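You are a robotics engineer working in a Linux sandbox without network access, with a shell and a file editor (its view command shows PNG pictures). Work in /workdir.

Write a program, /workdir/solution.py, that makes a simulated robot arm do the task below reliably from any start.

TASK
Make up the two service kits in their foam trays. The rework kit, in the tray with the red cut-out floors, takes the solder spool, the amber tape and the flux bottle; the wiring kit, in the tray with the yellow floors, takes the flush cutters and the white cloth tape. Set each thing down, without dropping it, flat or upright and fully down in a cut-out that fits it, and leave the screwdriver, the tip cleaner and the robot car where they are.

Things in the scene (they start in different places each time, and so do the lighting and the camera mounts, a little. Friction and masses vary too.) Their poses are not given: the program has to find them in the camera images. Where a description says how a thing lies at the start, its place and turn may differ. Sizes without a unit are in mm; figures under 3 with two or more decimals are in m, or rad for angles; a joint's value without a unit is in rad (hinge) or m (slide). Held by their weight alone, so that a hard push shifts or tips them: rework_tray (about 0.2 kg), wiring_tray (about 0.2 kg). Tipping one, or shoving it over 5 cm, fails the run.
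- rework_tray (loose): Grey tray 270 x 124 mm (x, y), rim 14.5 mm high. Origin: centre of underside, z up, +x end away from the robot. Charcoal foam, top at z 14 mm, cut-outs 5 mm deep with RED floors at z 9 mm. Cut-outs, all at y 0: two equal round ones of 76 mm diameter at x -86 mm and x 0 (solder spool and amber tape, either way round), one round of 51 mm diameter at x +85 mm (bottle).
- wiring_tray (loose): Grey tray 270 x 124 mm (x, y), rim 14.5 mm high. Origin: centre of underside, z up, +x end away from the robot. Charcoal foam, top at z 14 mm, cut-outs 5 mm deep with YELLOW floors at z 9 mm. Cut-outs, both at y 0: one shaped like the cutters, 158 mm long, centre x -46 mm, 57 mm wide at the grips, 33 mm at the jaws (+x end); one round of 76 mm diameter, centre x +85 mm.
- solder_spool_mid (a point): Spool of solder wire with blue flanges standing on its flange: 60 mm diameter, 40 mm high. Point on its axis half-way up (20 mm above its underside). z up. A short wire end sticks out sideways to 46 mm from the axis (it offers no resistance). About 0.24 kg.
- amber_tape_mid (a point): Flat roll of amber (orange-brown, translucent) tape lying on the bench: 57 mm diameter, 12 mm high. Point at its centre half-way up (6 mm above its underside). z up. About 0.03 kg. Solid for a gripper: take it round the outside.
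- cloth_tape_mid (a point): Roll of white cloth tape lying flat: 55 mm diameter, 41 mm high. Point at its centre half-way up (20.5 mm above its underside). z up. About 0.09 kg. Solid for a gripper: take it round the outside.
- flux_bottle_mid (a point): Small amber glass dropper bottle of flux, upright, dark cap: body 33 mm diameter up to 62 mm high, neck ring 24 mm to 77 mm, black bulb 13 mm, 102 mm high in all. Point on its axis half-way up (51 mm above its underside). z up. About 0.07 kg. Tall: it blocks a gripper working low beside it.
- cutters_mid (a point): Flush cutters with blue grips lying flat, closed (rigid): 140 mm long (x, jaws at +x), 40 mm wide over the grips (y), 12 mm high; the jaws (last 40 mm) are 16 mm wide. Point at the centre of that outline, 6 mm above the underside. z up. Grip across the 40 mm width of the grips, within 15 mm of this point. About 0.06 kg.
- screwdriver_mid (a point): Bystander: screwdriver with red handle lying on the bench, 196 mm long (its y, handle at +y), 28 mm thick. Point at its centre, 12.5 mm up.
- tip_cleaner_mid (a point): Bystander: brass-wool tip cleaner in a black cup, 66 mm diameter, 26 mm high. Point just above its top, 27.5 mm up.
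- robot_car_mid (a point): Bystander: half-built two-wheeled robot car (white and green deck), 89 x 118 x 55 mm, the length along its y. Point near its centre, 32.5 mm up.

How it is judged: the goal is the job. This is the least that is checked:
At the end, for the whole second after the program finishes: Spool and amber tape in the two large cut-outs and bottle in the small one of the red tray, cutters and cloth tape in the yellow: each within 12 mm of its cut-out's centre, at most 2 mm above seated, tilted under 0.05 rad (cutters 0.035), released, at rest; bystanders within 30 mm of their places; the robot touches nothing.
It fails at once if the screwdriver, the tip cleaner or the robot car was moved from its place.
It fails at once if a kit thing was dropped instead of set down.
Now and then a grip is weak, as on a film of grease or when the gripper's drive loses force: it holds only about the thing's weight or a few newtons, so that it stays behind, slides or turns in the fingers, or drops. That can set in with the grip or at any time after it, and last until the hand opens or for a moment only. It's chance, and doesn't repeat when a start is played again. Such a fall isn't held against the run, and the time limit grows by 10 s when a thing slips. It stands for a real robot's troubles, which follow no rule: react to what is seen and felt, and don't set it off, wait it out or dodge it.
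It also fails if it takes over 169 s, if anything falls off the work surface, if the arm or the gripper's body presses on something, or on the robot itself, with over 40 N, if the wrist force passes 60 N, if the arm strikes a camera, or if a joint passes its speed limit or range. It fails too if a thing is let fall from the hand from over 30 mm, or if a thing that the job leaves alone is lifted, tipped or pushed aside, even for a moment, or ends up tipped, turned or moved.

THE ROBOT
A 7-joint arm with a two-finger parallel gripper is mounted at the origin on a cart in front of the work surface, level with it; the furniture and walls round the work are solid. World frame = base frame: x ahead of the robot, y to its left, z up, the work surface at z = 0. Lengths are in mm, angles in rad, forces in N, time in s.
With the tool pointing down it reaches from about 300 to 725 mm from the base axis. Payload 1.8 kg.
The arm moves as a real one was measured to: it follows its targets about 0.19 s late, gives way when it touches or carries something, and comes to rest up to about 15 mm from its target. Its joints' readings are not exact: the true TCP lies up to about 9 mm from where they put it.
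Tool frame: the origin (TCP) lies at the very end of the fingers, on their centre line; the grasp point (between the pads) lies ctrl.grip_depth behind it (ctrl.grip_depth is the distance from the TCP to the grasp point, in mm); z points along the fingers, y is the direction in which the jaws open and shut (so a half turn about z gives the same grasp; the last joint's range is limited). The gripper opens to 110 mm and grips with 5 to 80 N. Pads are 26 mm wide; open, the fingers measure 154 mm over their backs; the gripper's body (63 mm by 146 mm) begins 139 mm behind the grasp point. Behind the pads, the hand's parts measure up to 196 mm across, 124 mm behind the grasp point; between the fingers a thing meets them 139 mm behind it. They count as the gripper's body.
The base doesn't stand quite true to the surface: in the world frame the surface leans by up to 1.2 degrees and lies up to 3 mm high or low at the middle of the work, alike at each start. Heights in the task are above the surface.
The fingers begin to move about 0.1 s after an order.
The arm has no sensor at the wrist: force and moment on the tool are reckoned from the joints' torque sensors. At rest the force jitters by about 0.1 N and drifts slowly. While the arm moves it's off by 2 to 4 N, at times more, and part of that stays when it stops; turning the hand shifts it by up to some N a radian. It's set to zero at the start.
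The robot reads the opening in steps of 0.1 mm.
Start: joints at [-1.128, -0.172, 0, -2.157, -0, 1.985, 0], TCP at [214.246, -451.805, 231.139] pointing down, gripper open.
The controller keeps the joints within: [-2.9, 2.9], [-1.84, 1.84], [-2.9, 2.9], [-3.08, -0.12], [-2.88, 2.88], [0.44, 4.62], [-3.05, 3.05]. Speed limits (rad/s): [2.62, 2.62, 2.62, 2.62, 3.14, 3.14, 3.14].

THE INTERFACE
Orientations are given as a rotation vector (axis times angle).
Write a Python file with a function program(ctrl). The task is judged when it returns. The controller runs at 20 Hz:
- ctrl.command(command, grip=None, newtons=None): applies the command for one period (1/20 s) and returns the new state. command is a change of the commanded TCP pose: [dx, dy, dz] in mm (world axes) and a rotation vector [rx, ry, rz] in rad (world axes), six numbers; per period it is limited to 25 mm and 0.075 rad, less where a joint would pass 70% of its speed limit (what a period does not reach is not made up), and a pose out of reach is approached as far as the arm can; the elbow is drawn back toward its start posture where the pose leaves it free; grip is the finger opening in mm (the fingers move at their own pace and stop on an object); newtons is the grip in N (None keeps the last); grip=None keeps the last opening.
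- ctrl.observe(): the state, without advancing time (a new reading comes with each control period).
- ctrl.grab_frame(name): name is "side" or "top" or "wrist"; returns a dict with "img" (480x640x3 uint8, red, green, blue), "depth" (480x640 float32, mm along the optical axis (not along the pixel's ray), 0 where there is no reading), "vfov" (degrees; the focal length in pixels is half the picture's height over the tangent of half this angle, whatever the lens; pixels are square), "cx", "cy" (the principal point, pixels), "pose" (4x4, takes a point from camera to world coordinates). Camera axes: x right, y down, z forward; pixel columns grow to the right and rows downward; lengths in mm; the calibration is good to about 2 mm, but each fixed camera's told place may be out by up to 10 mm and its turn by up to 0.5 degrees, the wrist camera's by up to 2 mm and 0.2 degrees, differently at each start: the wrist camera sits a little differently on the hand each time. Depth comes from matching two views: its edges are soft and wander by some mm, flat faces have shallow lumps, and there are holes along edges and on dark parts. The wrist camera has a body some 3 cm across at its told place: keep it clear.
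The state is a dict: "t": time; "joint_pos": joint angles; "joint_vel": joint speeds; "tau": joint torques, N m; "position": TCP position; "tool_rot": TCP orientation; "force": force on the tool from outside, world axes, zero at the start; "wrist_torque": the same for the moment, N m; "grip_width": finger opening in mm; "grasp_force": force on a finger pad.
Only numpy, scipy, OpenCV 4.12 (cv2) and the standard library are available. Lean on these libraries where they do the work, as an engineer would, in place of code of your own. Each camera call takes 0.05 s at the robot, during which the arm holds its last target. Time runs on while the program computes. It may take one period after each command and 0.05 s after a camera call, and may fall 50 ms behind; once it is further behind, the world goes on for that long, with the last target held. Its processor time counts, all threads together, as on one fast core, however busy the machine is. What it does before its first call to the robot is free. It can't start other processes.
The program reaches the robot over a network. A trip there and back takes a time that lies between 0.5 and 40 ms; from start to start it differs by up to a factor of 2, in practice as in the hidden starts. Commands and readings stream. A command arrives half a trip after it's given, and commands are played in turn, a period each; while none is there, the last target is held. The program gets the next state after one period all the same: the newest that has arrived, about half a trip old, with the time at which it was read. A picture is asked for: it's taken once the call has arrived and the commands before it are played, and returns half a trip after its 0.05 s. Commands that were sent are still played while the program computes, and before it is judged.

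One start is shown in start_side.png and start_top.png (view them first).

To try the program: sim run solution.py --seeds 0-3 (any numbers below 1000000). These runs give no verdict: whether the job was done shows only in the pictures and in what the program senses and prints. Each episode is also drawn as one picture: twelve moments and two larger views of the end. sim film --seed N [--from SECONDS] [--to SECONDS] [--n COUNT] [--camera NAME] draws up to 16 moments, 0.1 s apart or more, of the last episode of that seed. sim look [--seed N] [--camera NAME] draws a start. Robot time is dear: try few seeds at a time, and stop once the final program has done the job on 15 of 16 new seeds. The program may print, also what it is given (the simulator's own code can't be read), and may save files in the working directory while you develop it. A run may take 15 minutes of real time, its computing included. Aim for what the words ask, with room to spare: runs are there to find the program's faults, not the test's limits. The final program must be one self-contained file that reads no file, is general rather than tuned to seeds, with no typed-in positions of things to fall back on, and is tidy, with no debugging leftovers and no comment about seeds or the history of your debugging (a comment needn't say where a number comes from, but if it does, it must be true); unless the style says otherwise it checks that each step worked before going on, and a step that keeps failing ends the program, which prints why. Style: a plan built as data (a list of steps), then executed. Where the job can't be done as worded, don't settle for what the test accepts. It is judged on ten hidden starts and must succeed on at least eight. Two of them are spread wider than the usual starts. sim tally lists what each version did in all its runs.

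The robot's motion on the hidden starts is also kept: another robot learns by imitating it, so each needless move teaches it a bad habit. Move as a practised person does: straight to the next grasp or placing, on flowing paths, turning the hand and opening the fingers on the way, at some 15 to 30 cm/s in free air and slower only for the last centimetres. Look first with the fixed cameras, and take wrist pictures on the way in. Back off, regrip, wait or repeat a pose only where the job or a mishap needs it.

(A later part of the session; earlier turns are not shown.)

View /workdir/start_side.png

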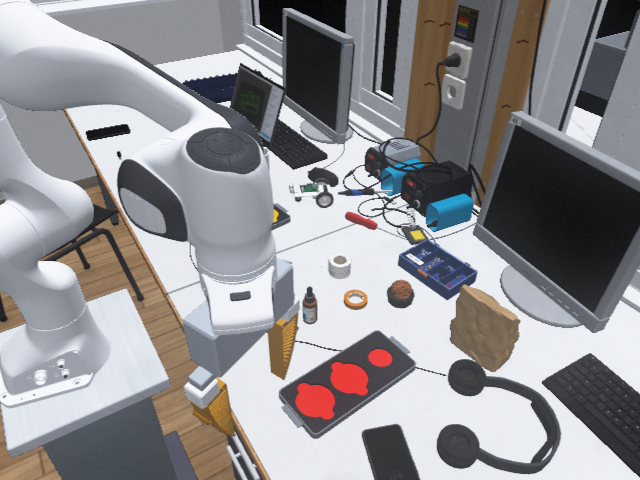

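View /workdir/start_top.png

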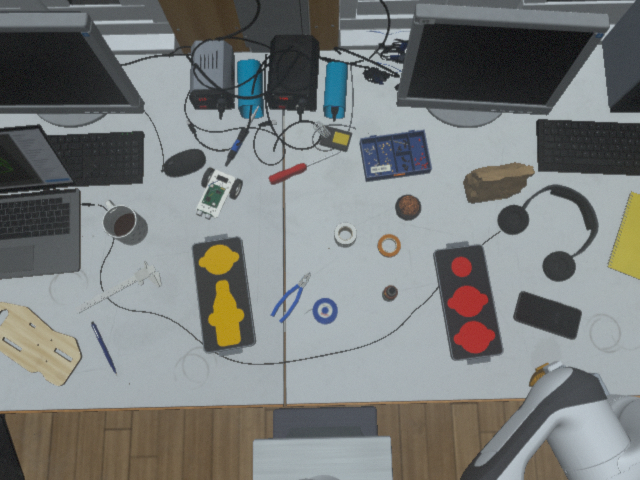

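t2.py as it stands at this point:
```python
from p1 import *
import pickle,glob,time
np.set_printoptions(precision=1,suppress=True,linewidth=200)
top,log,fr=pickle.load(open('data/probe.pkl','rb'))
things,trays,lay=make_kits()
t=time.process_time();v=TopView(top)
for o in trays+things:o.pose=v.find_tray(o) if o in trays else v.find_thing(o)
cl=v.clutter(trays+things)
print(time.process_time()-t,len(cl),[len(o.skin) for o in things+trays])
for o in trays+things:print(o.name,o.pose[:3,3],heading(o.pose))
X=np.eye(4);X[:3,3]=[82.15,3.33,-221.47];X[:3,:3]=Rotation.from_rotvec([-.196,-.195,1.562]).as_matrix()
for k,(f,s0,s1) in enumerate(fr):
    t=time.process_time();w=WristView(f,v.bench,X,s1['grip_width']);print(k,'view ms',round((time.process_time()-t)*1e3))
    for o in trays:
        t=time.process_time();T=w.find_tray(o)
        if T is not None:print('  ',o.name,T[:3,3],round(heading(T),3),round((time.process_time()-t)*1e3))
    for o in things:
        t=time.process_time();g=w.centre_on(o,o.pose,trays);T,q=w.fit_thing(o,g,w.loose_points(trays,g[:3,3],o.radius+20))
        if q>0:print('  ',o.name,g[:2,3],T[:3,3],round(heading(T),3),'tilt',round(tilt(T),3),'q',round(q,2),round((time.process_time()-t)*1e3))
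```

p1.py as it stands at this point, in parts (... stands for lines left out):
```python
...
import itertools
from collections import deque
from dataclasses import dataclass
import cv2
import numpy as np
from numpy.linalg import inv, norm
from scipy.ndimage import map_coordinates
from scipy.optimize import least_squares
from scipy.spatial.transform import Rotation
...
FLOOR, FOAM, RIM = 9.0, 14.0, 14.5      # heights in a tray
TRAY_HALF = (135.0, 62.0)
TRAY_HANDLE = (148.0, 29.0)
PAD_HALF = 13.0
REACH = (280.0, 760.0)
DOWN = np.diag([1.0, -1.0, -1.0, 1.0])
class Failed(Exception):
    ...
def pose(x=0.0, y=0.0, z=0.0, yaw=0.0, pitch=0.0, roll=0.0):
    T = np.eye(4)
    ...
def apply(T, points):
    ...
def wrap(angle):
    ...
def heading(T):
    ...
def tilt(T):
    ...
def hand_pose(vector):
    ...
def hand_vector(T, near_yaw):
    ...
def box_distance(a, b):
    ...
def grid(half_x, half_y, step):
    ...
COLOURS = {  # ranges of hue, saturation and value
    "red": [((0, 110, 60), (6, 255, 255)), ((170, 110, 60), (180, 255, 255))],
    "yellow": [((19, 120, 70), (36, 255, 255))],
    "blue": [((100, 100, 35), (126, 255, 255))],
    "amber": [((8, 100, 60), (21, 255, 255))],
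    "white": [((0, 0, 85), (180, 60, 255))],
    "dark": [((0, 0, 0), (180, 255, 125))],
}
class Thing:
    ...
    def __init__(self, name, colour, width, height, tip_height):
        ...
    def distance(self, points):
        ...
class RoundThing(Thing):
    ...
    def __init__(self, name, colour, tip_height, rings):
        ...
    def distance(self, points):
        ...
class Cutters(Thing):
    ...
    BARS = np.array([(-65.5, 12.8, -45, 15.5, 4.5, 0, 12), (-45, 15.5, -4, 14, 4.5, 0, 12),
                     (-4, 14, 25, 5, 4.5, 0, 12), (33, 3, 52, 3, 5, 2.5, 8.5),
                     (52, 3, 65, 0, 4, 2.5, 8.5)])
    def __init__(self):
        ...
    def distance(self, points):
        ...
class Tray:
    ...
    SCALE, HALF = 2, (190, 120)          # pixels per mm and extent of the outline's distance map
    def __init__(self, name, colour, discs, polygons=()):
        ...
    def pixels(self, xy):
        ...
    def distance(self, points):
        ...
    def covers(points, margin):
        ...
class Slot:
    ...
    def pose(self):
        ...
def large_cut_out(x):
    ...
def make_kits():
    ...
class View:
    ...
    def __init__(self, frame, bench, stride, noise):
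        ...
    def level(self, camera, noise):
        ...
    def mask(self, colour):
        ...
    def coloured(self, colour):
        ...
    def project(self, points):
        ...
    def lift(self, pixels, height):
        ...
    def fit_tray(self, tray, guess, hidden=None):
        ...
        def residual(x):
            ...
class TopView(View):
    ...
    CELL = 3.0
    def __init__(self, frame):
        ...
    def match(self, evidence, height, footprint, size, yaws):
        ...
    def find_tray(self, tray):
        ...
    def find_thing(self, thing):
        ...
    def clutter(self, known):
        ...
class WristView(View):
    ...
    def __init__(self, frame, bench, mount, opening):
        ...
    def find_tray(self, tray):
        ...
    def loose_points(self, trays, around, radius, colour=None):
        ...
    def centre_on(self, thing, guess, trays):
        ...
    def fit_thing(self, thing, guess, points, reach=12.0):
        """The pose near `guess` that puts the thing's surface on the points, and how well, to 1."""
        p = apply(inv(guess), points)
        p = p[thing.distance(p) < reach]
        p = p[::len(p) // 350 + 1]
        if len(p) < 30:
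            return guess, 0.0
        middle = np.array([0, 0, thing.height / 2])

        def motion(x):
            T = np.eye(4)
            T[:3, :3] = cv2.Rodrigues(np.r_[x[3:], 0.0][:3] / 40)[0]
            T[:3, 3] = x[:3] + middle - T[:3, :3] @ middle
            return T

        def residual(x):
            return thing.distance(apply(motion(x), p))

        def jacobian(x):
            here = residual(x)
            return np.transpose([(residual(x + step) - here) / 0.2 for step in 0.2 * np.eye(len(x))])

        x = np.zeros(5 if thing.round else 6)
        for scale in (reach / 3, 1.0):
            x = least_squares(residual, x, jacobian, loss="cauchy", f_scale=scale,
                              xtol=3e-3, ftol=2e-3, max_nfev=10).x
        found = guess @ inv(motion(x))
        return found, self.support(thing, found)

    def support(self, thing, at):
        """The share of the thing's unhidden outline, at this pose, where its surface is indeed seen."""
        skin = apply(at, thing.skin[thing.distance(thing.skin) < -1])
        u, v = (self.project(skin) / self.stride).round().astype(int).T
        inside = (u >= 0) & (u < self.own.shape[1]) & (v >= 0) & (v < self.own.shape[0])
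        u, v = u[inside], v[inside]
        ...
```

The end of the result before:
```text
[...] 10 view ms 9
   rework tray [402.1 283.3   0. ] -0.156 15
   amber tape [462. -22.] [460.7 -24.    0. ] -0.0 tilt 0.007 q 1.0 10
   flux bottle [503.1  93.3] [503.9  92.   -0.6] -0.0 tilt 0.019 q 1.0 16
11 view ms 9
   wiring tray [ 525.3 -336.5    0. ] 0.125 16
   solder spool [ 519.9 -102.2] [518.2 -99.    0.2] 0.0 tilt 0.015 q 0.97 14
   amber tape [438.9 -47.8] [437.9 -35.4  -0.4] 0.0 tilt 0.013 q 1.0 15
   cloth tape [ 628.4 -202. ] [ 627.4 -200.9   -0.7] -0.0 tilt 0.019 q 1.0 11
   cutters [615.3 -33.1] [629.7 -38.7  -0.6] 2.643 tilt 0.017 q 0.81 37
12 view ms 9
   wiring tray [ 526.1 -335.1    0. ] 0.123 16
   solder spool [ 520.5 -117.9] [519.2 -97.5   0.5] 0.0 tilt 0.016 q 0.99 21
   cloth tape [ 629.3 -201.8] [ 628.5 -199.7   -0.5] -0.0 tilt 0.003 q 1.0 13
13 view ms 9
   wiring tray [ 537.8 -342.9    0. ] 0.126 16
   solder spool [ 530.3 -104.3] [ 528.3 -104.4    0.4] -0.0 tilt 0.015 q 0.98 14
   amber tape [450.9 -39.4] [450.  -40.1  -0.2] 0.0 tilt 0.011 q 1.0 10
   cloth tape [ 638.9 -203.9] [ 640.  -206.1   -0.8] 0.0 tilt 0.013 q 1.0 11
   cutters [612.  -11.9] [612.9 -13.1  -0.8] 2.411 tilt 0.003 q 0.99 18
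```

```bash
cd /workdir; python3 - <<'E'
s=open('p1.py').read()
s=s.replace('''        found = guess @ inv(motion(x))
''','''        found = guess @ inv(motion(x))
        if thing.round:                          # the rim of a flat top is a sharper cue than the sides
            p = apply(inv(found), points)
            face = p[(abs(p[:, 2] - thing.height) < 2) & (norm(p[:, :2], axis=1) < thing.radius + 5), :2]
            if len(face) > 100:
                centre, radius = cv2.minEnclosingCircle(face.astype(np.float32))
                if abs(radius - thing.radius) < 2:
                    found = found @ pose(*centre)
''')
open('p1.py','w').write(s)
E
OMP_NUM_THREADS=1 python3 t2.py | grep -E 'spool|cloth|amber' | sort -s -k1,1
cat > p2.py <<'E'


# ---------------------------------------------------------------- motion

PERIOD = 0.05
LAG = 0.22                               # from a command to the reading that shows it
SPEED, RISE_SPEED, SINK_SPEED, TURN_SPEED = 280.0, 200.0, 150.0, 1.25
YAW_RANGE = 2.8                          # of the hand, either side of pointing away from the base


class Arm:
    """Streams hand poses to the robot, and cancels the offset that friction and load leave."""

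    def __init__(self, ctrl):
        self.ctrl = ctrl
        self.hand = np.zeros(6)
        self.read(ctrl.observe())
        self.target, self.sent = self.hand.copy(), self.hand.copy()
        self.bias, self.error = np.zeros(6), np.zeros(6)
        self.history = deque(maxlen=20)
        self.remember()

    def read(self, state):
        self.time, self.width = state["t"], state["grip_width"]
        self.squeeze, self.force = state["grasp_force"], np.array(state["force"])
        T = pose(*state["position"])
        T[:3, :3] = Rotation.from_rotvec(np.array(state["tool_rot"])).as_matrix()
        self.hand = hand_vector(T, self.hand[3])

    def remember(self):
        self.history.append(np.r_[self.time, self.sent, self.target])

    def step(self, target, adapt=1.0, **gripper):
        """One control period.  `adapt` weights, per axis, how fast the offset is learnt."""
        self.target = target.copy()
        change = target - self.bias - self.sent
        change[:3] /= max(1.0, norm(change[:3]) / 24)
        change[3:] /= max(1.0, norm(change[3:]) / 0.073)
        turn = Rotation.from_matrix((hand_pose(self.sent + change) @ inv(hand_pose(self.sent)))[:3, :3])
        self.sent += change
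        self.read(self.ctrl.command(np.r_[change[:3], turn.as_rotvec()], **gripper))
        self.remember()
        past = np.array(self.history).T
        moments = self.time - LAG + np.array([-0.05, 0, 0.05])
        due = np.array([np.interp(moments, past[0], row).mean() for row in past[1:]])
        self.error = self.hand - due[6:]
        self.bias += 0.2 * np.asarray(adapt) * (self.hand - due[:6] - self.bias)

    def hold(self, seconds, until=lambda: False, adapt=0.0, **gripper):
        for _ in range(round(seconds / PERIOD)):
            self.step(self.target, adapt, **gripper)
            if until():
                return True
        return False

    def picture(self, camera):
        frame = self.ctrl.grab_frame(camera)
        self.read(self.ctrl.observe())
        self.remember()
        return frame


class Stroke:
    """One smooth displacement: speed rises, may stay level, and falls.  Strokes add up to a move."""

    def __init__(self, change, cruise_time, ramp):
        self.change, self.start = np.asarray(change, float), 0.0
        self.ramp = min(ramp, np.sqrt(cruise_time * ramp) + 0.05)
        self.duration = max(cruise_time, self.ramp) + self.ramp

    @property
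    def end(self):
        return self.start + self.duration

    def share(self, t):
        def ramp_area(x):
            c = np.clip(x, 0, 1)
            return c / 2 - np.sin(np.pi * c) / (2 * np.pi) + np.maximum(x - 1, 0)

        x, level = (t - self.start) / self.ramp, self.duration / self.ramp - 1
        return (ramp_area(x) - ramp_area(x - level)) / level

    def time_of(self, share):
        t = np.linspace(self.start, self.end, 60)
        return np.interp(share, self.share(t), t)


def upward(height):
    return np.array([0, 0, height, 0, 0, 0.0])


class Move:
    """Up, across and down to a goal, overlapped into one arc as far as the obstacles allow."""

    def __init__(self, start, goal, safe_height, creep):
        self.start, self.goal = start, goal
        change = (goal - start) * (1, 1, 0, 1, 1, 1)
        length, turn = norm(change[:2]), norm(change[3:])
        self.across = across = Stroke(change, max(length / SPEED, turn / TURN_SPEED), 0.5)
        shares = np.linspace(0, 1, 41) ** 2 * (3 - 2 * np.linspace(0, 1, 41))
        sweep = length + 40 * turn
        shares = shares[(shares * sweep > 2.5) & ((1 - shares) * sweep > 2.5)]
        need = np.array([safe_height(start + s * change) for s in shares])
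        top = max(start[2], goal[2] + creep, need.max(initial=-np.inf) + 6)
        rise, sink = top - start[2], top - goal[2] - creep
        up = Stroke(upward(rise), rise / RISE_SPEED, 0.35)
        down = Stroke(upward(-sink), sink / SINK_SPEED, 0.4)
        if len(shares):
            passing = across.time_of(shares)
            across.start = max(0.0, (up.time_of((need - start[2]) / max(rise, 1e-6)) - passing).max())
            passing += across.start
            down.start = (passing - down.time_of((top - need) / max(sink, 1e-6))).max()
        down.start = max(down.start, up.end - 0.2 if rise else 0.0, across.end - down.duration)
        last = Stroke(upward(-creep), creep / 25, 0.25)
        last.start = max(0.0, down.end - 0.3)
        self.strokes = [up, across, down] + ([last] if creep else [])
        self.duration = max(stroke.end for stroke in self.strokes)

    def at(self, t):
        return self.start + sum(stroke.change * stroke.share(t) for stroke in self.strokes)

    def time_below(self, height):
        """When the hand last sinks through this height over the goal."""
        times = np.arange(0, self.duration, PERIOD)
        return max((t for t in times if self.at(t)[2] > self.goal[2] + height), default=0.0)


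# ---------------------------------------------------------------- planning

JAW_ROOM = 11.0                          # between each open finger and the thing


def finger_thickness(above_tip):
    return np.minimum(5 + 0.52 * above_tip, 40)


def finger_clearance(hand, opening, points):
    """The least gap between the open hand, coming straight down, and the points."""
    x, y, z = apply(inv(hand_pose(hand)), points).T
    x, y, z = (c[points[:, 2] > hand[2] - 3] for c in (x, y, -z))
    gaps = box_distance(abs(x) - np.where(z > 135, 35, PAD_HALF),
                        abs(y) - opening / 2 - finger_thickness(np.maximum(z, 0)))
    return gaps.min(initial=50.0)


def crowding(clearance):
    """The cost of a tight grasp, in mm of travel."""
    return 6.0 * np.maximum(14 - clearance, 0) ** 2


def nearby(points, centre, radius):
    return points[norm(points[:, :2] - centre[:2], axis=1) < radius]


def yaw_choices(hand):
    """The hand vector with each winding of its yaw that the last joint allows."""
    away = np.arctan2(hand[1], hand[0])
    yaw = away + wrap(hand[3] - away)
    return [np.r_[hand[:3], yaw, hand[4:]]] if abs(yaw - away) < YAW_RANGE else []


def grasps(thing):
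    """Ways to hold the thing, each as its pose in the hand's frame."""
    turns = np.radians(np.arange(0, 360, 10 if thing.round else 180))
    return [inv(pose(thing.grip_x, 0, thing.tip_height, turn) @ DOWN) for turn in turns]


def seatings(thing, held, slot):
    """Hand vectors that seat a thing held like this, with the jaws across the tray."""
    turns = [0.0]
    if thing.round:
        jaws = inv(held)[:2, 1]
        turns = np.arctan2(jaws[0], jaws[1]) + np.array([0, np.pi])
    return [choice for turn in turns
            for choice in yaw_choices(hand_vector(slot.pose @ pose(yaw=turn) @ inv(held), 0.0))]


def travel(a, b):
    """The cost of moving between hand vectors, in mm; turning is cheap while it keeps pace."""
    length, turn = norm(a[..., :2] - b[..., :2], axis=-1), abs(a[..., 3] - b[..., 3])
    return np.maximum(length, turn * SPEED / TURN_SPEED) + 30 * turn


def grasp_options(thing, slot):
    """(held, hand at the grasp, hand at the slot) for every workable grasp."""
    return [(held, hand, seat) for held in grasps(thing)
            for hand in yaw_choices(hand_vector(thing.pose @ inv(held), 0.0))
            for seat in seatings(thing, held, slot)]


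def passes_over(a, b, point, margin):
    line = b[:2] - a[:2]
    along = np.clip((point[:2] - a[:2]) @ line / (line @ line + 1e-9), 0, 1)
    return norm(a[:2] + along * line - point[:2]) < margin


@dataclass
class Step:
    action: str
    thing: Thing = None
    slot: Slot = None


def make_plan(things, layouts, fixed, start):
    """Order the things for short travel, roomy grasps and little climbing over the tallest."""
    tallest = max(things, key=lambda thing: thing.height)
    tables = {}
    for layout in layouts:
        for thing, slot in layout.items():
            if (thing, slot.x) in tables:
                continue
            options = grasp_options(thing, slot)
            if not options:
                raise Failed(f"the wrist cannot turn the {thing.name} to its cut-out")
            hands, seats = (np.array([option[i] for option in options]) for i in (1, 2))
            blockers = {other: apply(other.pose, other.skin) for other in things if other is not thing}
            costs = {}
            for blocker, points in {None: fixed, **blockers}.items():
                points = nearby(points, hands[0], 110)
                if len(points):
                    costs[blocker] = crowding(np.array(
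                        [finger_clearance(hand, thing.width + 2 * JAW_ROOM, points) for hand in hands]))
            tables[thing, slot.x] = hands, seats, travel(hands, seats) + costs.pop(None, 0), costs

    def complete(layout, left, at):
        """The cheapest way to deal with the things that are left: (cost, steps)."""
        key = (tuple(layout[thing].x for thing in things), left, tuple(at))
        if left and key not in known:
            ways = []
            for thing in (thing for thing in things if thing in left):
                hands, seats, cost, crowds = tables[thing, layout[thing].x]
                cost = cost + travel(at, hands) + sum(c for other, c in crowds.items() if other in left)
                best = cost.argmin()
                climbs = 0
                if tallest in left and thing is not tallest:
                    climbs = sum(passes_over(hands[best], end, tallest.pose[:3, 3], 80)
                                 for end in (at, seats[best]))
                rest, steps = complete(layout, left - {thing}, seats[best].round(2))
                ways.append((cost[best] + 120 * climbs + rest,
                             [Step(action, thing, layout[thing]) for action in ("pick", "place")] + steps))
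            known[key] = min(ways, key=lambda way: way[0])
        return known.get(key, (0.0, [Step("withdraw")]))

    known = {}
    return min((complete(layout, frozenset(things), start) for layout in layouts), key=lambda way: way[0])[1]


# ---------------------------------------------------------------- doing the steps

GRIP_FORCE = 40.0
TOUCH_FORCE = 7.0
GOOD_FIT = 0.85
ATTEMPTS = 4


class Job:
    def __init__(self, ctrl):
        self.things, self.trays, self.layouts = make_kits()
        self.arm = Arm(ctrl)
        self.mount = inv(hand_pose(self.arm.hand))
        self.mount = self.mount @ self.arm.picture("wrist")["pose"]
        self.holding = self.held = self.held_width = None

    def survey(self):
        """Map the bench from above and return the plan."""
        view = TopView(self.arm.picture("top"))
        self.bench = view.bench
        for tray in self.trays:
            tray.pose = view.find_tray(tray)
        for thing in self.things:
            thing.pose = view.find_thing(thing)
        self.clutter = view.clutter(self.trays + self.things)
        return make_plan(self.things, self.layouts, self.obstacles(self.things), self.here())

    def obstacles(self, without):
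        items = [item for item in self.trays + self.things if item not in without]
        return np.vstack([self.clutter] + [apply(item.pose, item.skin) for item in items])

    def here(self):
        """The hand's present target, in the bench frame."""
        return hand_vector(inv(self.bench) @ hand_pose(self.arm.target), self.arm.target[3])

    def look(self):
        view = WristView(self.arm.picture("wrist"), self.bench, self.mount, self.arm.width)
        self.bench = view.bench
        return view

    def anchor(self, item, found):
        """Slide the map so that the item lies where it was just seen, which also sets its neighbours right."""
        shift = pose(*(found - item.pose)[:2, 3])
        self.bench = self.bench @ shift
        item.pose = inv(shift) @ found

    # -- moving

    def plan_move(self, goal, opening, creep):
        start = self.here()
        points = self.obstacles([self.holding])
        points = nearby(points, (start + goal) / 2, norm((goal - start)[:2]) / 2 + 150)
        load = apply(self.held, self.holding.skin) if self.holding else np.zeros((1, 3))

        def safe_height(hand):
            lowered = apply(pose(0, 0, 0, 0, *hand[4:]) @ DOWN, load)
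            back, front = min(lowered[:, 0].min(), -PAD_HALF), max(lowered[:, 0].max(), PAD_HALF)
            x, y, z = apply(inv(pose(hand[0], hand[1], 0, hand[3])), points).T
            gap = box_distance(np.maximum(back - x, x - front), abs(y) - opening / 2 - 5)
            return np.max(z - 1.9 * np.maximum(gap - 14, 0), initial=0) + 20 - min(lowered[:, 2].min(), 0)

        return Move(start, goal, safe_height, creep)

    def follow(self, move, events=(), entry=None, guard=lambda: None, **gripper):
        """Carry out a move; return False if the hand met something on the way down.

        Events are (time, function).  A function may take a picture and return a better goal,
        which is blended in.  The hand only sinks below `entry` over the goal once it is in line.
        """
        arm, bench, events = self.arm, self.bench, deque(sorted(events, key=lambda event: event[0]))

        def in_robot_frame(vector, bench):
            return hand_vector(bench @ hand_pose(vector), vector[3])

        wanted, easing, shift = np.zeros((3, 6))
        gate = np.inf if entry is None else max(move.time_below(entry), move.across.end)
        forces = deque([arm.force[2]], maxlen=12)
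        t, pace, patience, catch_up, free_force = 0.0, 1.0, 1.5, 0.0, None
        while t < move.duration or events or norm((wanted - shift) * (1, 1, 1, 50, 50, 50)) > 0.7:
            picture_due = bool(events) and t + PERIOD >= min(events[0][0], move.duration)
            off = wanted - shift - arm.error
            waiting = gate - 0.2 < t < gate + 0.1 and patience > 0 and norm(off[:2]) + 60 * norm(off[3:]) > 5
            patience -= PERIOD * waiting
            pace = np.clip(pace + (-0.3 if waiting else 0.25), 0, 1)
            t += pace * (PERIOD + catch_up + 0.03 * picture_due)   # bridge the pause that a picture makes
            catch_up = 0.03 * picture_due
            easing += 0.4 * (wanted - easing)
            shift += np.clip(0.5 * (easing - shift), *np.outer((-1, 1), (8, 8, 8, 0.04, 0.04, 0.04)))
            sinking = t > gate + LAG
            arm.step(in_robot_frame(move.at(t), bench) + shift, (1, 1, 0.4 if sinking else 1, 1, 1, 1), **gripper)
            guard()
            forces.append(arm.force[2])
            if not sinking:
                free_force = self.free_force = np.median(forces)
            elif arm.force[2] - free_force > TOUCH_FORCE:
                arm.target[2] = arm.hand[2] - 0.5
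                return False
            if picture_due:
                goal = events.popleft()[1]()
                if goal is not None:
                    wanted = in_robot_frame(goal, self.bench) - in_robot_frame(move.goal, bench)
                    wanted[3] = wrap(wanted[3])
        return True

    # -- the steps

    def pick(self, step):
        thing, arm = step.thing, self.arm
        opening = thing.width + 2 * JAW_ROOM
        others = nearby(self.obstacles([thing]), thing.pose[:3, 3], 130)
        start = self.here()
        held, goal, _ = min(grasp_options(thing, step.slot), key=lambda option: (
            travel(start, option[1]) + travel(option[1], option[2])
            + crowding(finger_clearance(option[1], opening, others))))
        sightings = []

        def sight():
            view = self.look()
            guess = view.centre_on(thing, thing.pose, self.trays)
            found, fit = view.fit_thing(thing, guess, view.loose_points(self.trays, guess[:3, 3], thing.radius + 20))
            log("sight", thing.name, (found - thing.pose)[:3, 3], tilt(found), fit)
            if fit < GOOD_FIT:
                return None
            sightings.append(found)
            self.anchor(thing, pose(*found[:2, 3], 0, heading(found)))
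            return hand_vector(thing.pose @ inv(held), goal[3])

        move = self.plan_move(goal, max(opening, arm.width), 5)
        entry = thing.height - thing.tip_height + 8
        events = [(move.across.end - 0.55, sight), (move.across.end - 0.05, sight)]
        arm.hold(0, grip=opening)
        arrived = self.follow(move, events, entry, grip=opening)
        if not sightings:
            raise Failed(f"the {thing.name} is not where it was expected")
        if not arrived:
            raise Failed(f"the fingers met something beside the {thing.name}")
        arm.hold(0.5, lambda: norm((arm.hand - arm.target)[:3]) < 2, adapt=1.0)
        log("at grasp", arm.hand - arm.target)
        arm.hold(1.0, lambda: arm.squeeze > 0.6 * GRIP_FORCE, grip=0, newtons=GRIP_FORCE)
        log("gripped", arm.width, arm.squeeze, arm.hand - arm.target)
        if abs(arm.width - thing.width) > 6:
            raise Failed(f"the fingers closed to {arm.width:.0f} mm on the {thing.name}")
        held = inv(hand_pose(arm.hand)) @ self.bench @ thing.pose
        held[1, 3] = 0
        self.holding, self.held, self.held_width = thing, held, arm.width

    def measure_held(self, view):
        thing = self.holding
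        guess = view.hand @ self.held
        found, fit = view.fit_thing(thing, guess, view.loose_points(self.trays, guess[:3, 3], thing.radius + 30), 8)
        new = inv(view.hand) @ found
        log("held", (new - self.held)[:3, 3], (inv(new) @ self.held)[:2, 2], fit)
        if fit >= GOOD_FIT:
            self.held = new
        return found

    def place(self, step):
        thing, slot, arm = step.thing, step.slot, self.arm

        def seat(near):
            return min(seatings(thing, self.held, slot), key=lambda hand: abs(hand[3] - near[3])) - upward(1.5)

        def check_grip():
            if abs(arm.width - self.held_width) > 4:
                raise Failed(f"the {thing.name} slipped from the fingers")

        def sight_load():
            self.measure_held(self.look())
            return seat(goal)

        def sight_tray():
            view = self.look()
            self.measure_held(view)
            found = view.find_tray(slot.tray)
            log("tray", None if found is None else (found - slot.tray.pose)[:3, 3])
            if found is not None:
                self.anchor(slot.tray, found)
            return seat(goal)

        goal = seat(self.here())
        move = self.plan_move(goal, arm.width, 9)
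        events = [(move.across.end - 0.55, sight_tray), (move.across.end - 0.05, sight_tray)]
        if move.across.end > 1.6:
            events.append((0.65, sight_load))
        arrived = self.follow(move, events, 18, check_grip)
        arm.hold(0.15, adapt=(1, 1, 0, 1, 1, 1))
        view = self.look()
        found = self.measure_held(view)
        tray = view.find_tray(slot.tray)
        rel = inv((slot.tray.pose if tray is None else tray) @ pose(slot.x, 0, FLOOR)) @ found
        log("DOWN", thing.name, arrived, rel[:3, 3], tilt(rel), heading(rel), arm.force[2] - self.free_force, arm.hand - arm.target)
        opening = arm.width + 18
        arm.hold(0.6, lambda: arm.width > self.held_width + 6, grip=opening)
        self.holding, thing.pose = None, pose(*found[:2, 3], FLOOR, heading(found))

    def withdraw(self, step):
        goal = self.here() + upward(110)
        self.follow(self.plan_move(goal, self.arm.width, 0))
        self.arm.hold(0.2)


def program(ctrl):
    job = Job(ctrl)
    try:
        for step in job.survey():
            log("STEP", step.action, step.thing and step.thing.name)
            getattr(job, step.action)(step)
    except Failed as why:
        print(f"Stopped: {why}.")
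E
cat > harness.py <<'E'

import pickle as _pk, os as _os, time as _time
np.set_printoptions(precision=2, suppress=True, linewidth=200)
_rec = dict(states=[], frames=[], logs=[], t=0)
def log(*a):
    _rec['logs'].append((_rec['t'], a))
class _Spy:
    def __init__(s, c): s.c = c; s.grip_depth = c.grip_depth
    def observe(s): return s.c.observe()
    def command(s, cmd, **k):
        st = s.c.command(cmd, **k); _rec['t'] = st['t']; _rec['states'].append((np.array(cmd), k, st)); return st
    def grab_frame(s, n):
        f = s.c.grab_frame(n); _rec['frames'].append((n, f, s.c.observe())); return f
_program = program
def program(ctrl):
    spy = _Spy(ctrl)
    try:
        _program(spy)
    finally:
        for t, a in _rec['logs']:
            print(f"{t:6.2f}", *[round(float(x), 3) if isinstance(x, (float, np.floating)) else x for x in a])
        spy.grab_frame('top')
        name = f"data/run_{_os.getpid()}.pkl"; print(name)
        _pk.dump(_rec, open(name, 'wb'))
E
cat p1.py p2.py harness.py > dev.py; sim run dev.py --seeds 0-0
```

```text
   amber tape [439.8 -32.7] [438.7 -31.3  -0.4] -0.0 tilt 0.008 q 0.98 11
   amber tape [444.9 -34.1] [443.5 -32.7  -0.2] 0.0 tilt 0.009 q 1.0 9
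   amber tape [451.  -36.8] [446.6 -34.   -0.2] 0.0 tilt 0.011 q 0.98 11
   amber tape [451.5 -36.8] [446.1 -34.2  -0.2] 0.0 tilt 0.011 q 0.96 12
   amber tape [454.  -32.5] [447.  -34.   -0.3] -0.0 tilt 0.01 q 0.94 12
   amber tape [447.3 -35.7] [446.  -36.2  -0.1] 0.0 tilt 0.009 q 1.0 10
   amber tape [448.6 -34.6] [446.9 -35.5  -0.2] 0.0 tilt 0.007 q 1.0 10
   amber tape [452.4 -31.3] [451.1 -31.3  -0.1] 0.0 tilt 0.009 q 1.0 10
   amber tape [454.2 -29.4] [454.  -29.4  -0.1] -0.0 tilt 0.005 q 1.0 10
   amber tape [462.  -24.6] [461.2 -24.9  -0.1] 0.0 tilt 0.011 q 1.0 10
   amber tape [462. -22.] [460.7 -23.8   0. ] -0.0 tilt 0.007 q 1.0 10
   amber tape [438.9 -47.8] [438.5 -37.6  -0.3] 0.0 tilt 0.013 q 0.89 14
   amber tape [450.9 -39.4] [450.3 -39.7  -0.2] 0.0 tilt 0.011 q 1.0 10
   cloth tape [ 623.3 -195.3] [ 627.2 -197.9   -0.6] -0.0 tilt 0.017 q 0.97 12
   cloth tape [ 620.8 -196.8] [ 618.3 -198.    -0.3] 0.0 tilt 0.09 q 0.76 11
   cloth tape [ 636.8 -199. ] [ 635.6 -199.4   -0.5] -0.0 tilt 0.002 q 0.98 10
   cloth tape [ 637.4 -198.7] [ 635.9 -199.6   -0.7] -0.0 tilt 0.004 q 0.97 10
   cloth tape [ 636.9 -199.8] [ 636.5 -199.3   -0.8] -0.0 tilt 0.007 q 0.99 9
   cloth tape [ 637.2 -199.3] [ 636.8 -199.5   -0.6] -0.0 tilt 0.009 q 1.0 10
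   cloth tape [ 637.6 -198.7] [ 637.4 -199.2   -0.7] 0.0 tilt 0.005 q 1.0 10
   cloth tape [ 624.4 -196.5] [ 626.  -196.2   -0.7] 0.0 tilt 0.113 q 0.68 12
   cloth tape [ 628.4 -202. ] [ 626.9 -201.8   -0.7] -0.0 tilt 0.019 q 1.0 11
   cloth tape [ 629.3 -201.8] [ 628.3 -200.5   -0.4] -0.0 tilt 0.003 q 1.0 12
   cloth tape [ 638.9 -203.9] [ 639.9 -205.1   -0.8] 0.0 tilt 0.013 q 1.0 10
   solder spool [519.  -98.4] [519.  -96.9   0.3] 0.0 tilt 0.005 q 0.96 13
   solder spool [525.5 -98.6] [525.1 -98.4   0.3] -0.0 tilt 0.006 q 1.0 12
   solder spool [527.8 -99.4] [526.5 -98.9   0.4] 0.0 tilt 0.015 q 0.99 15
   solder spool [528.4 -99.3] [528.  -98.9   0.3] 0.0 tilt 0.006 q 1.0 13
   solder spool [528.6 -99.3] [526.7 -99.2   0.6] -0.0 tilt 0.009 q 0.97 18
   solder spool [527.6 -99.5] [527.  -99.7   0.3] -0.0 tilt 0.01 q 1.0 16
   solder spool [528.2 -99.4] [527.5 -99.3   0.3] -0.0 tilt 0.009 q 1.0 13
   solder spool [532.9 -96. ] [532.2 -96.3   0.4] -0.0 tilt 0.006 q 0.99 14
   solder spool [535.2 -94.5] [534.5 -94.9   0.3] -0.0 tilt 0.005 q 1.0 15
   solder spool [524.2 -74.4] [510.6 -55.9  -1.4] 0.001 tilt 0.07 q 0.67 19
   solder spool [ 519.9 -102.2] [ 518.7 -100.7    0.2] 0.0 tilt 0.015 q 0.94 14
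   solder spool [ 520.5 -117.9] [519.2 -97.5   0.5] 0.0 tilt 0.016 q 0.99 18
   solder spool [ 530.3 -104.3] [ 531.  -105.2    0.4] -0.0 tilt 0.015 q 0.99 14
amber tape [452. -24.   0.] 0.0
cloth tape [ 635. -192.    0.] 0.0
solder spool [530. -90.   0.] 0.0
seed 0: ran (5.97 s, 0.31 s of it while the program computed)
  peaks (forces smoothed over 0.04 s; joint_speed as a share of its limit): {'wrist_N': 3.39, 'joint_speed': 0.25}
  printed:
    Stopped: the amber tape slipped from the fingers.
      0.00 STEP pick amber tape
      2.19 sight amber tape [ 15.16 -20.22   0.  ] 0.0 0.0
      3.12 sight amber tape [ 0.3  -3.48 -0.18] 0.011 1.0
      3.79 at grasp [ 1.32  0.85 -0.71 -0.    0.01 -0.  ]
      4.04 gripped 52.704 39.997 [ 1.48  0.74 -2.13 -0.    0.01 -0.  ]
      4.04 STEP place amber tape
    data/run_1230.pkl
seed 0 drawn, picture: /workdir/pics/film_14_0.png
1 run
```

```bash
cd /workdir; cat > st.py <<'E'
import pickle,sys,numpy as np,cv2
np.set_printoptions(precision=1,suppress=True,linewidth=200)
r=pickle.load(open(f'data/run_{sys.argv[1]}.pkl','rb'));a,b=float(sys.argv[2]),float(sys.argv[3]);k=int(sys.argv[4]) if len(sys.argv)>4 else 1
for c,kw,s in r['states'][::k]:
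    if a<=s['t']<=b:print(round(s['t'],2),c[:3],s['position'],'F',s['force'],'w',round(s['grip_width'],1),round(s['grasp_force'],1),'q7',round(s['joint_pos'][6],2))
ims=[cv2.putText(f['img'].copy(),f"{s['t']:.2f}",(10,470),0,1,(255,255,0),2) for n,f,s in r['frames'] if a<=s['t']<=b][:12]
if ims:
    while len(ims)%3:ims.append(ims[0]*0)
    cv2.imwrite('v.png',np.vstack([np.hstack(ims[i:i+3]) for i in range(0,len(ims),3)])[...,::-1])
E
python3 st.py 1230 2 7
```

View /workdir/v.png

```text
2.04 [ 7.6 12.  -7.7] [ 359.6 -173.5  150.6] F [-1.2  0.5 -1.7] w 78.9 0.0 q7 0.51
2.09 [ 7.6 12.1 -7.7] [ 366.3 -162.1  143.2] F [-2.4  0.4 -1.8] w 78.9 0.0 q7 0.54
2.14 [ 7.6 12.2 -7.8] [ 373.3 -150.8  136.1] F [-1.4  0.5 -2.1] w 78.9 0.0 q7 0.57
2.19 [ 10.7  18.1 -11.6] [ 380.4 -139.5  129. ] F [-1.2 -1.   0.7] w 78.9 0.0 q7 0.61
2.32 [ 10.6  17.9 -11.9] [ 399.2 -109.7  110.4] F [-0.2 -0.5 -0. ] w 78.9 0.0 q7 0.69
2.37 [ 7.7 12.7 -9.5] [405.3 -97.3 102.5] F [-0.9 -0.1 -2.8] w 78.9 0.0 q7 0.72
2.42 [ 5.8  9.1 -8.1] [409.9 -86.2  95.1] F [-1.9 -0.2 -0.1] w 78.9 0.0 q7 0.75
2.47 [ 4.8  6.9 -7.7] [415.  -76.1  88.1] F [-1.6 -0.4 -0.2] w 78.9 0.0 q7 0.78
2.52 [ 3.6  4.7 -7.4] [420.6 -66.3  81.1] F [-1.3 -0.9 -0.1] w 78.9 0.0 q7 0.81
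2.57 [ 1.9  2.  -4.9] [426.1 -56.9  73.9] F [-0.1  0.4  0.1] w 78.9 0.0 q7 0.85
2.62 [ 1.4  1.2 -3. ] [431.5 -48.2  66.7] F [-0.8  1.2  0.1] w 78.9 0.0 q7 0.88
2.67 [ 1.1  0.9 -1.1] [436.2 -40.5  59.5] F [-1.5  1.9 -0.8] w 78.9 0.0 q7 0.91
2.72 [ 0.9  0.6 -0.5] [440.  -34.2  52.5] F [-1.9  1.6 -2.1] w 78.9 0.0 q7 0.94
2.77 [ 0.7  0.3 -0.4] [442.9 -29.2  46.3] F [-1.   1.6 -1.3] w 78.9 0.0 q7 0.96
2.82 [ 0.6 -0.1 -0.2] [445.  -25.5  41.1] F [-1.5  0.6 -0.2] w 78.9 0.0 q7 0.97
2.87 [ 0.4 -0.4  0.1] [446.6 -23.3  37.2] F [-2.  -0.4 -0.8] w 78.9 0.0 q7 0.98
2.92 [ 0.2 -0.6  0.4] [448.1 -22.5  34.6] F [-0.5  1.  -0.8] w 78.9 0.0 q7 0.98
2.97 [ 0.1 -0.5  0.6] [449.4 -22.6  33.2] F [-0.4  1.3  0. ] w 78.9 0.0 q7 0.99
3.02 [ 0.2  0.2 -1.1] [450.6 -23.4  32.6] F [-1.1  1.2 -1.3] w 78.9 0.0 q7 0.99
3.07 [ 0.3  0.6 -2.7] [451.8 -24.5  32.6] F [ 1.1  1.5 -1.7] w 78.9 0.0 q7 0.99
3.12 [ 0.1  0.7 -6.5] [452.7 -25.6  33.1] F [ 0.2  1.4 -1.9] w 78.9 0.0 q7 0.99
3.24 [-0.2 -0.5 -3.8] [454.6 -27.1  33.2] F [-0.9  0.2  0. ] w 78.9 0.0 q7 1.0
3.29 [-0.5 -0.4 -3.6] [455.3 -26.8  32.2] F [-1.5  0.6  0.4] w 78.9 0.0 q7 1.01
3.34 [-0.5 -0.3 -4. ] [455.7 -26.1  30.8] F [-2.1  0.5  0.2] w 78.9 0.0 q7 1.02
3.39 [-0.4 -0.3 -3.2] [456.4 -25.8  29. ] F [-2.3  0.1  0.8] w 78.9 0.0 q7 1.02
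3.44 [-0.5 -0.2 -2.4] [457.  -25.8  26.6] F [-2.9  0.4  0.7] w 78.9 0.0 q7 1.03
3.49 [-0.6 -0.2 -1.7] [457.3 -26.   23.6] F [-3.5  2.1  1.4] w 78.9 0.0 q7 1.04
3.54 [-0.6 -0.1 -1. ] [457.1 -26.3  20.2] F [-2.2  2.1  0.1] w 78.9 0.0 q7 1.05
3.59 [-0.5 -0.1 -0.6] [456.5 -26.4  16.6] F [-1.3  1.9 -0.5] w 78.9 0.0 q7 1.06
3.64 [-0.4 -0.1 -0.3] [455.7 -26.4  13.3] F [-0.9 -0.4 -2. ] w 78.9 0.0 q7 1.06
3.69 [-0.2 -0.1 -0.1] [454.8 -26.4  10.4] F [-1.7  0.8 -1.2] w 78.9 0.0 q7 1.06
3.74 [-0.1 -0.1 -0. ] [454.1 -26.5   8.1] F [-1.6  1.2 -1.6] w 78.9 0.0 q7 1.07
3.79 [-0.1 -0.1  0.2] [453.6 -26.6   6.6] F [-1.1  0.1 -0.9] w 78.9 0.0 q7 1.07
3.84 [-0.1 -0.1  0.3] [453.3 -26.7   5.6] F [-1.2 -0.2 -0.6] w 78.9 0.0 q7 1.07
3.89 [0. 0. 0.] [453.2 -26.8   5.2] F [-1.1 -0.2 -0.3] w 78.9 0.0 q7 1.07
3.94 [0. 0. 0.] [453.3 -26.8   5.1] F [-1.7  0.2 -0.2] w 75.9 0.0 q7 1.07
3.99 [0. 0. 0.] [453.6 -26.8   5.1] F [-2.   0.5  0.4] w 62.0 0.0 q7 1.07
4.04 [0. 0. 0.] [453.8 -26.7   5.1] F [-2.1  0.9  0.5] w 52.7 40.0 q7 1.07
4.09 [-0.   0.   0.2] [453.8 -26.6   5.1] F [-2.6  1.1  2.1] w 52.7 40.0 q7 1.07
4.14 [-0.3 -0.1  1.6] [453.8 -26.6   5.1] F [-3.   1.1  4. ] w 52.7 40.0 q7 1.07
4.19 [-0.3 -0.   3.2] [453.8 -26.6   5.1] F [-2.9  1.2  3.3] w 52.7 40.0 q7 1.07
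4.24 [-0.4  0.5  5.3] [453.9 -26.6   5.1] F [-1.9  1.   1.2] w 52.7 12.2 q7 1.07
4.29 [-0.8  1.5  7.3] [453.9 -26.6   5.1] F [-1.3  1.1 -0.1] w 55.2 2.0 q7 1.07
4.34 [-1.4  3.1  9. ] [454.1 -26.6   5.3] F [-2.4  0.8 -1.5] w 55.7 0.8 q7 1.07
4.39 [-2.2  4.9 10.1] [454.8 -26.6   6.3] F [-2.9  0.5 -2.9] w 55.7 0.7 q7 1.07
4.44 [-3.2  7.  10.4] [456.4 -26.5   8.7] F [-1.3 -0.4 -3.4] w 55.6 0.7 q7 1.07
4.49 [-4.3  9.   9.9] [457.6 -25.5  12.5] F [-0.6 -0.9 -2.2] w 55.3 0.7 q7 1.07
4.54 [-5.2 10.8  8.6] [457.8 -23.2  18.2] F [-1.  -0.6 -2.9] w 50.4 0.0 q7 1.06
4.59 [-5.8 12.1  6.7] [457.1 -19.3  25.5] F [-1.7 -1.6 -3.3] w 23.1 0.0 q7 1.05
```

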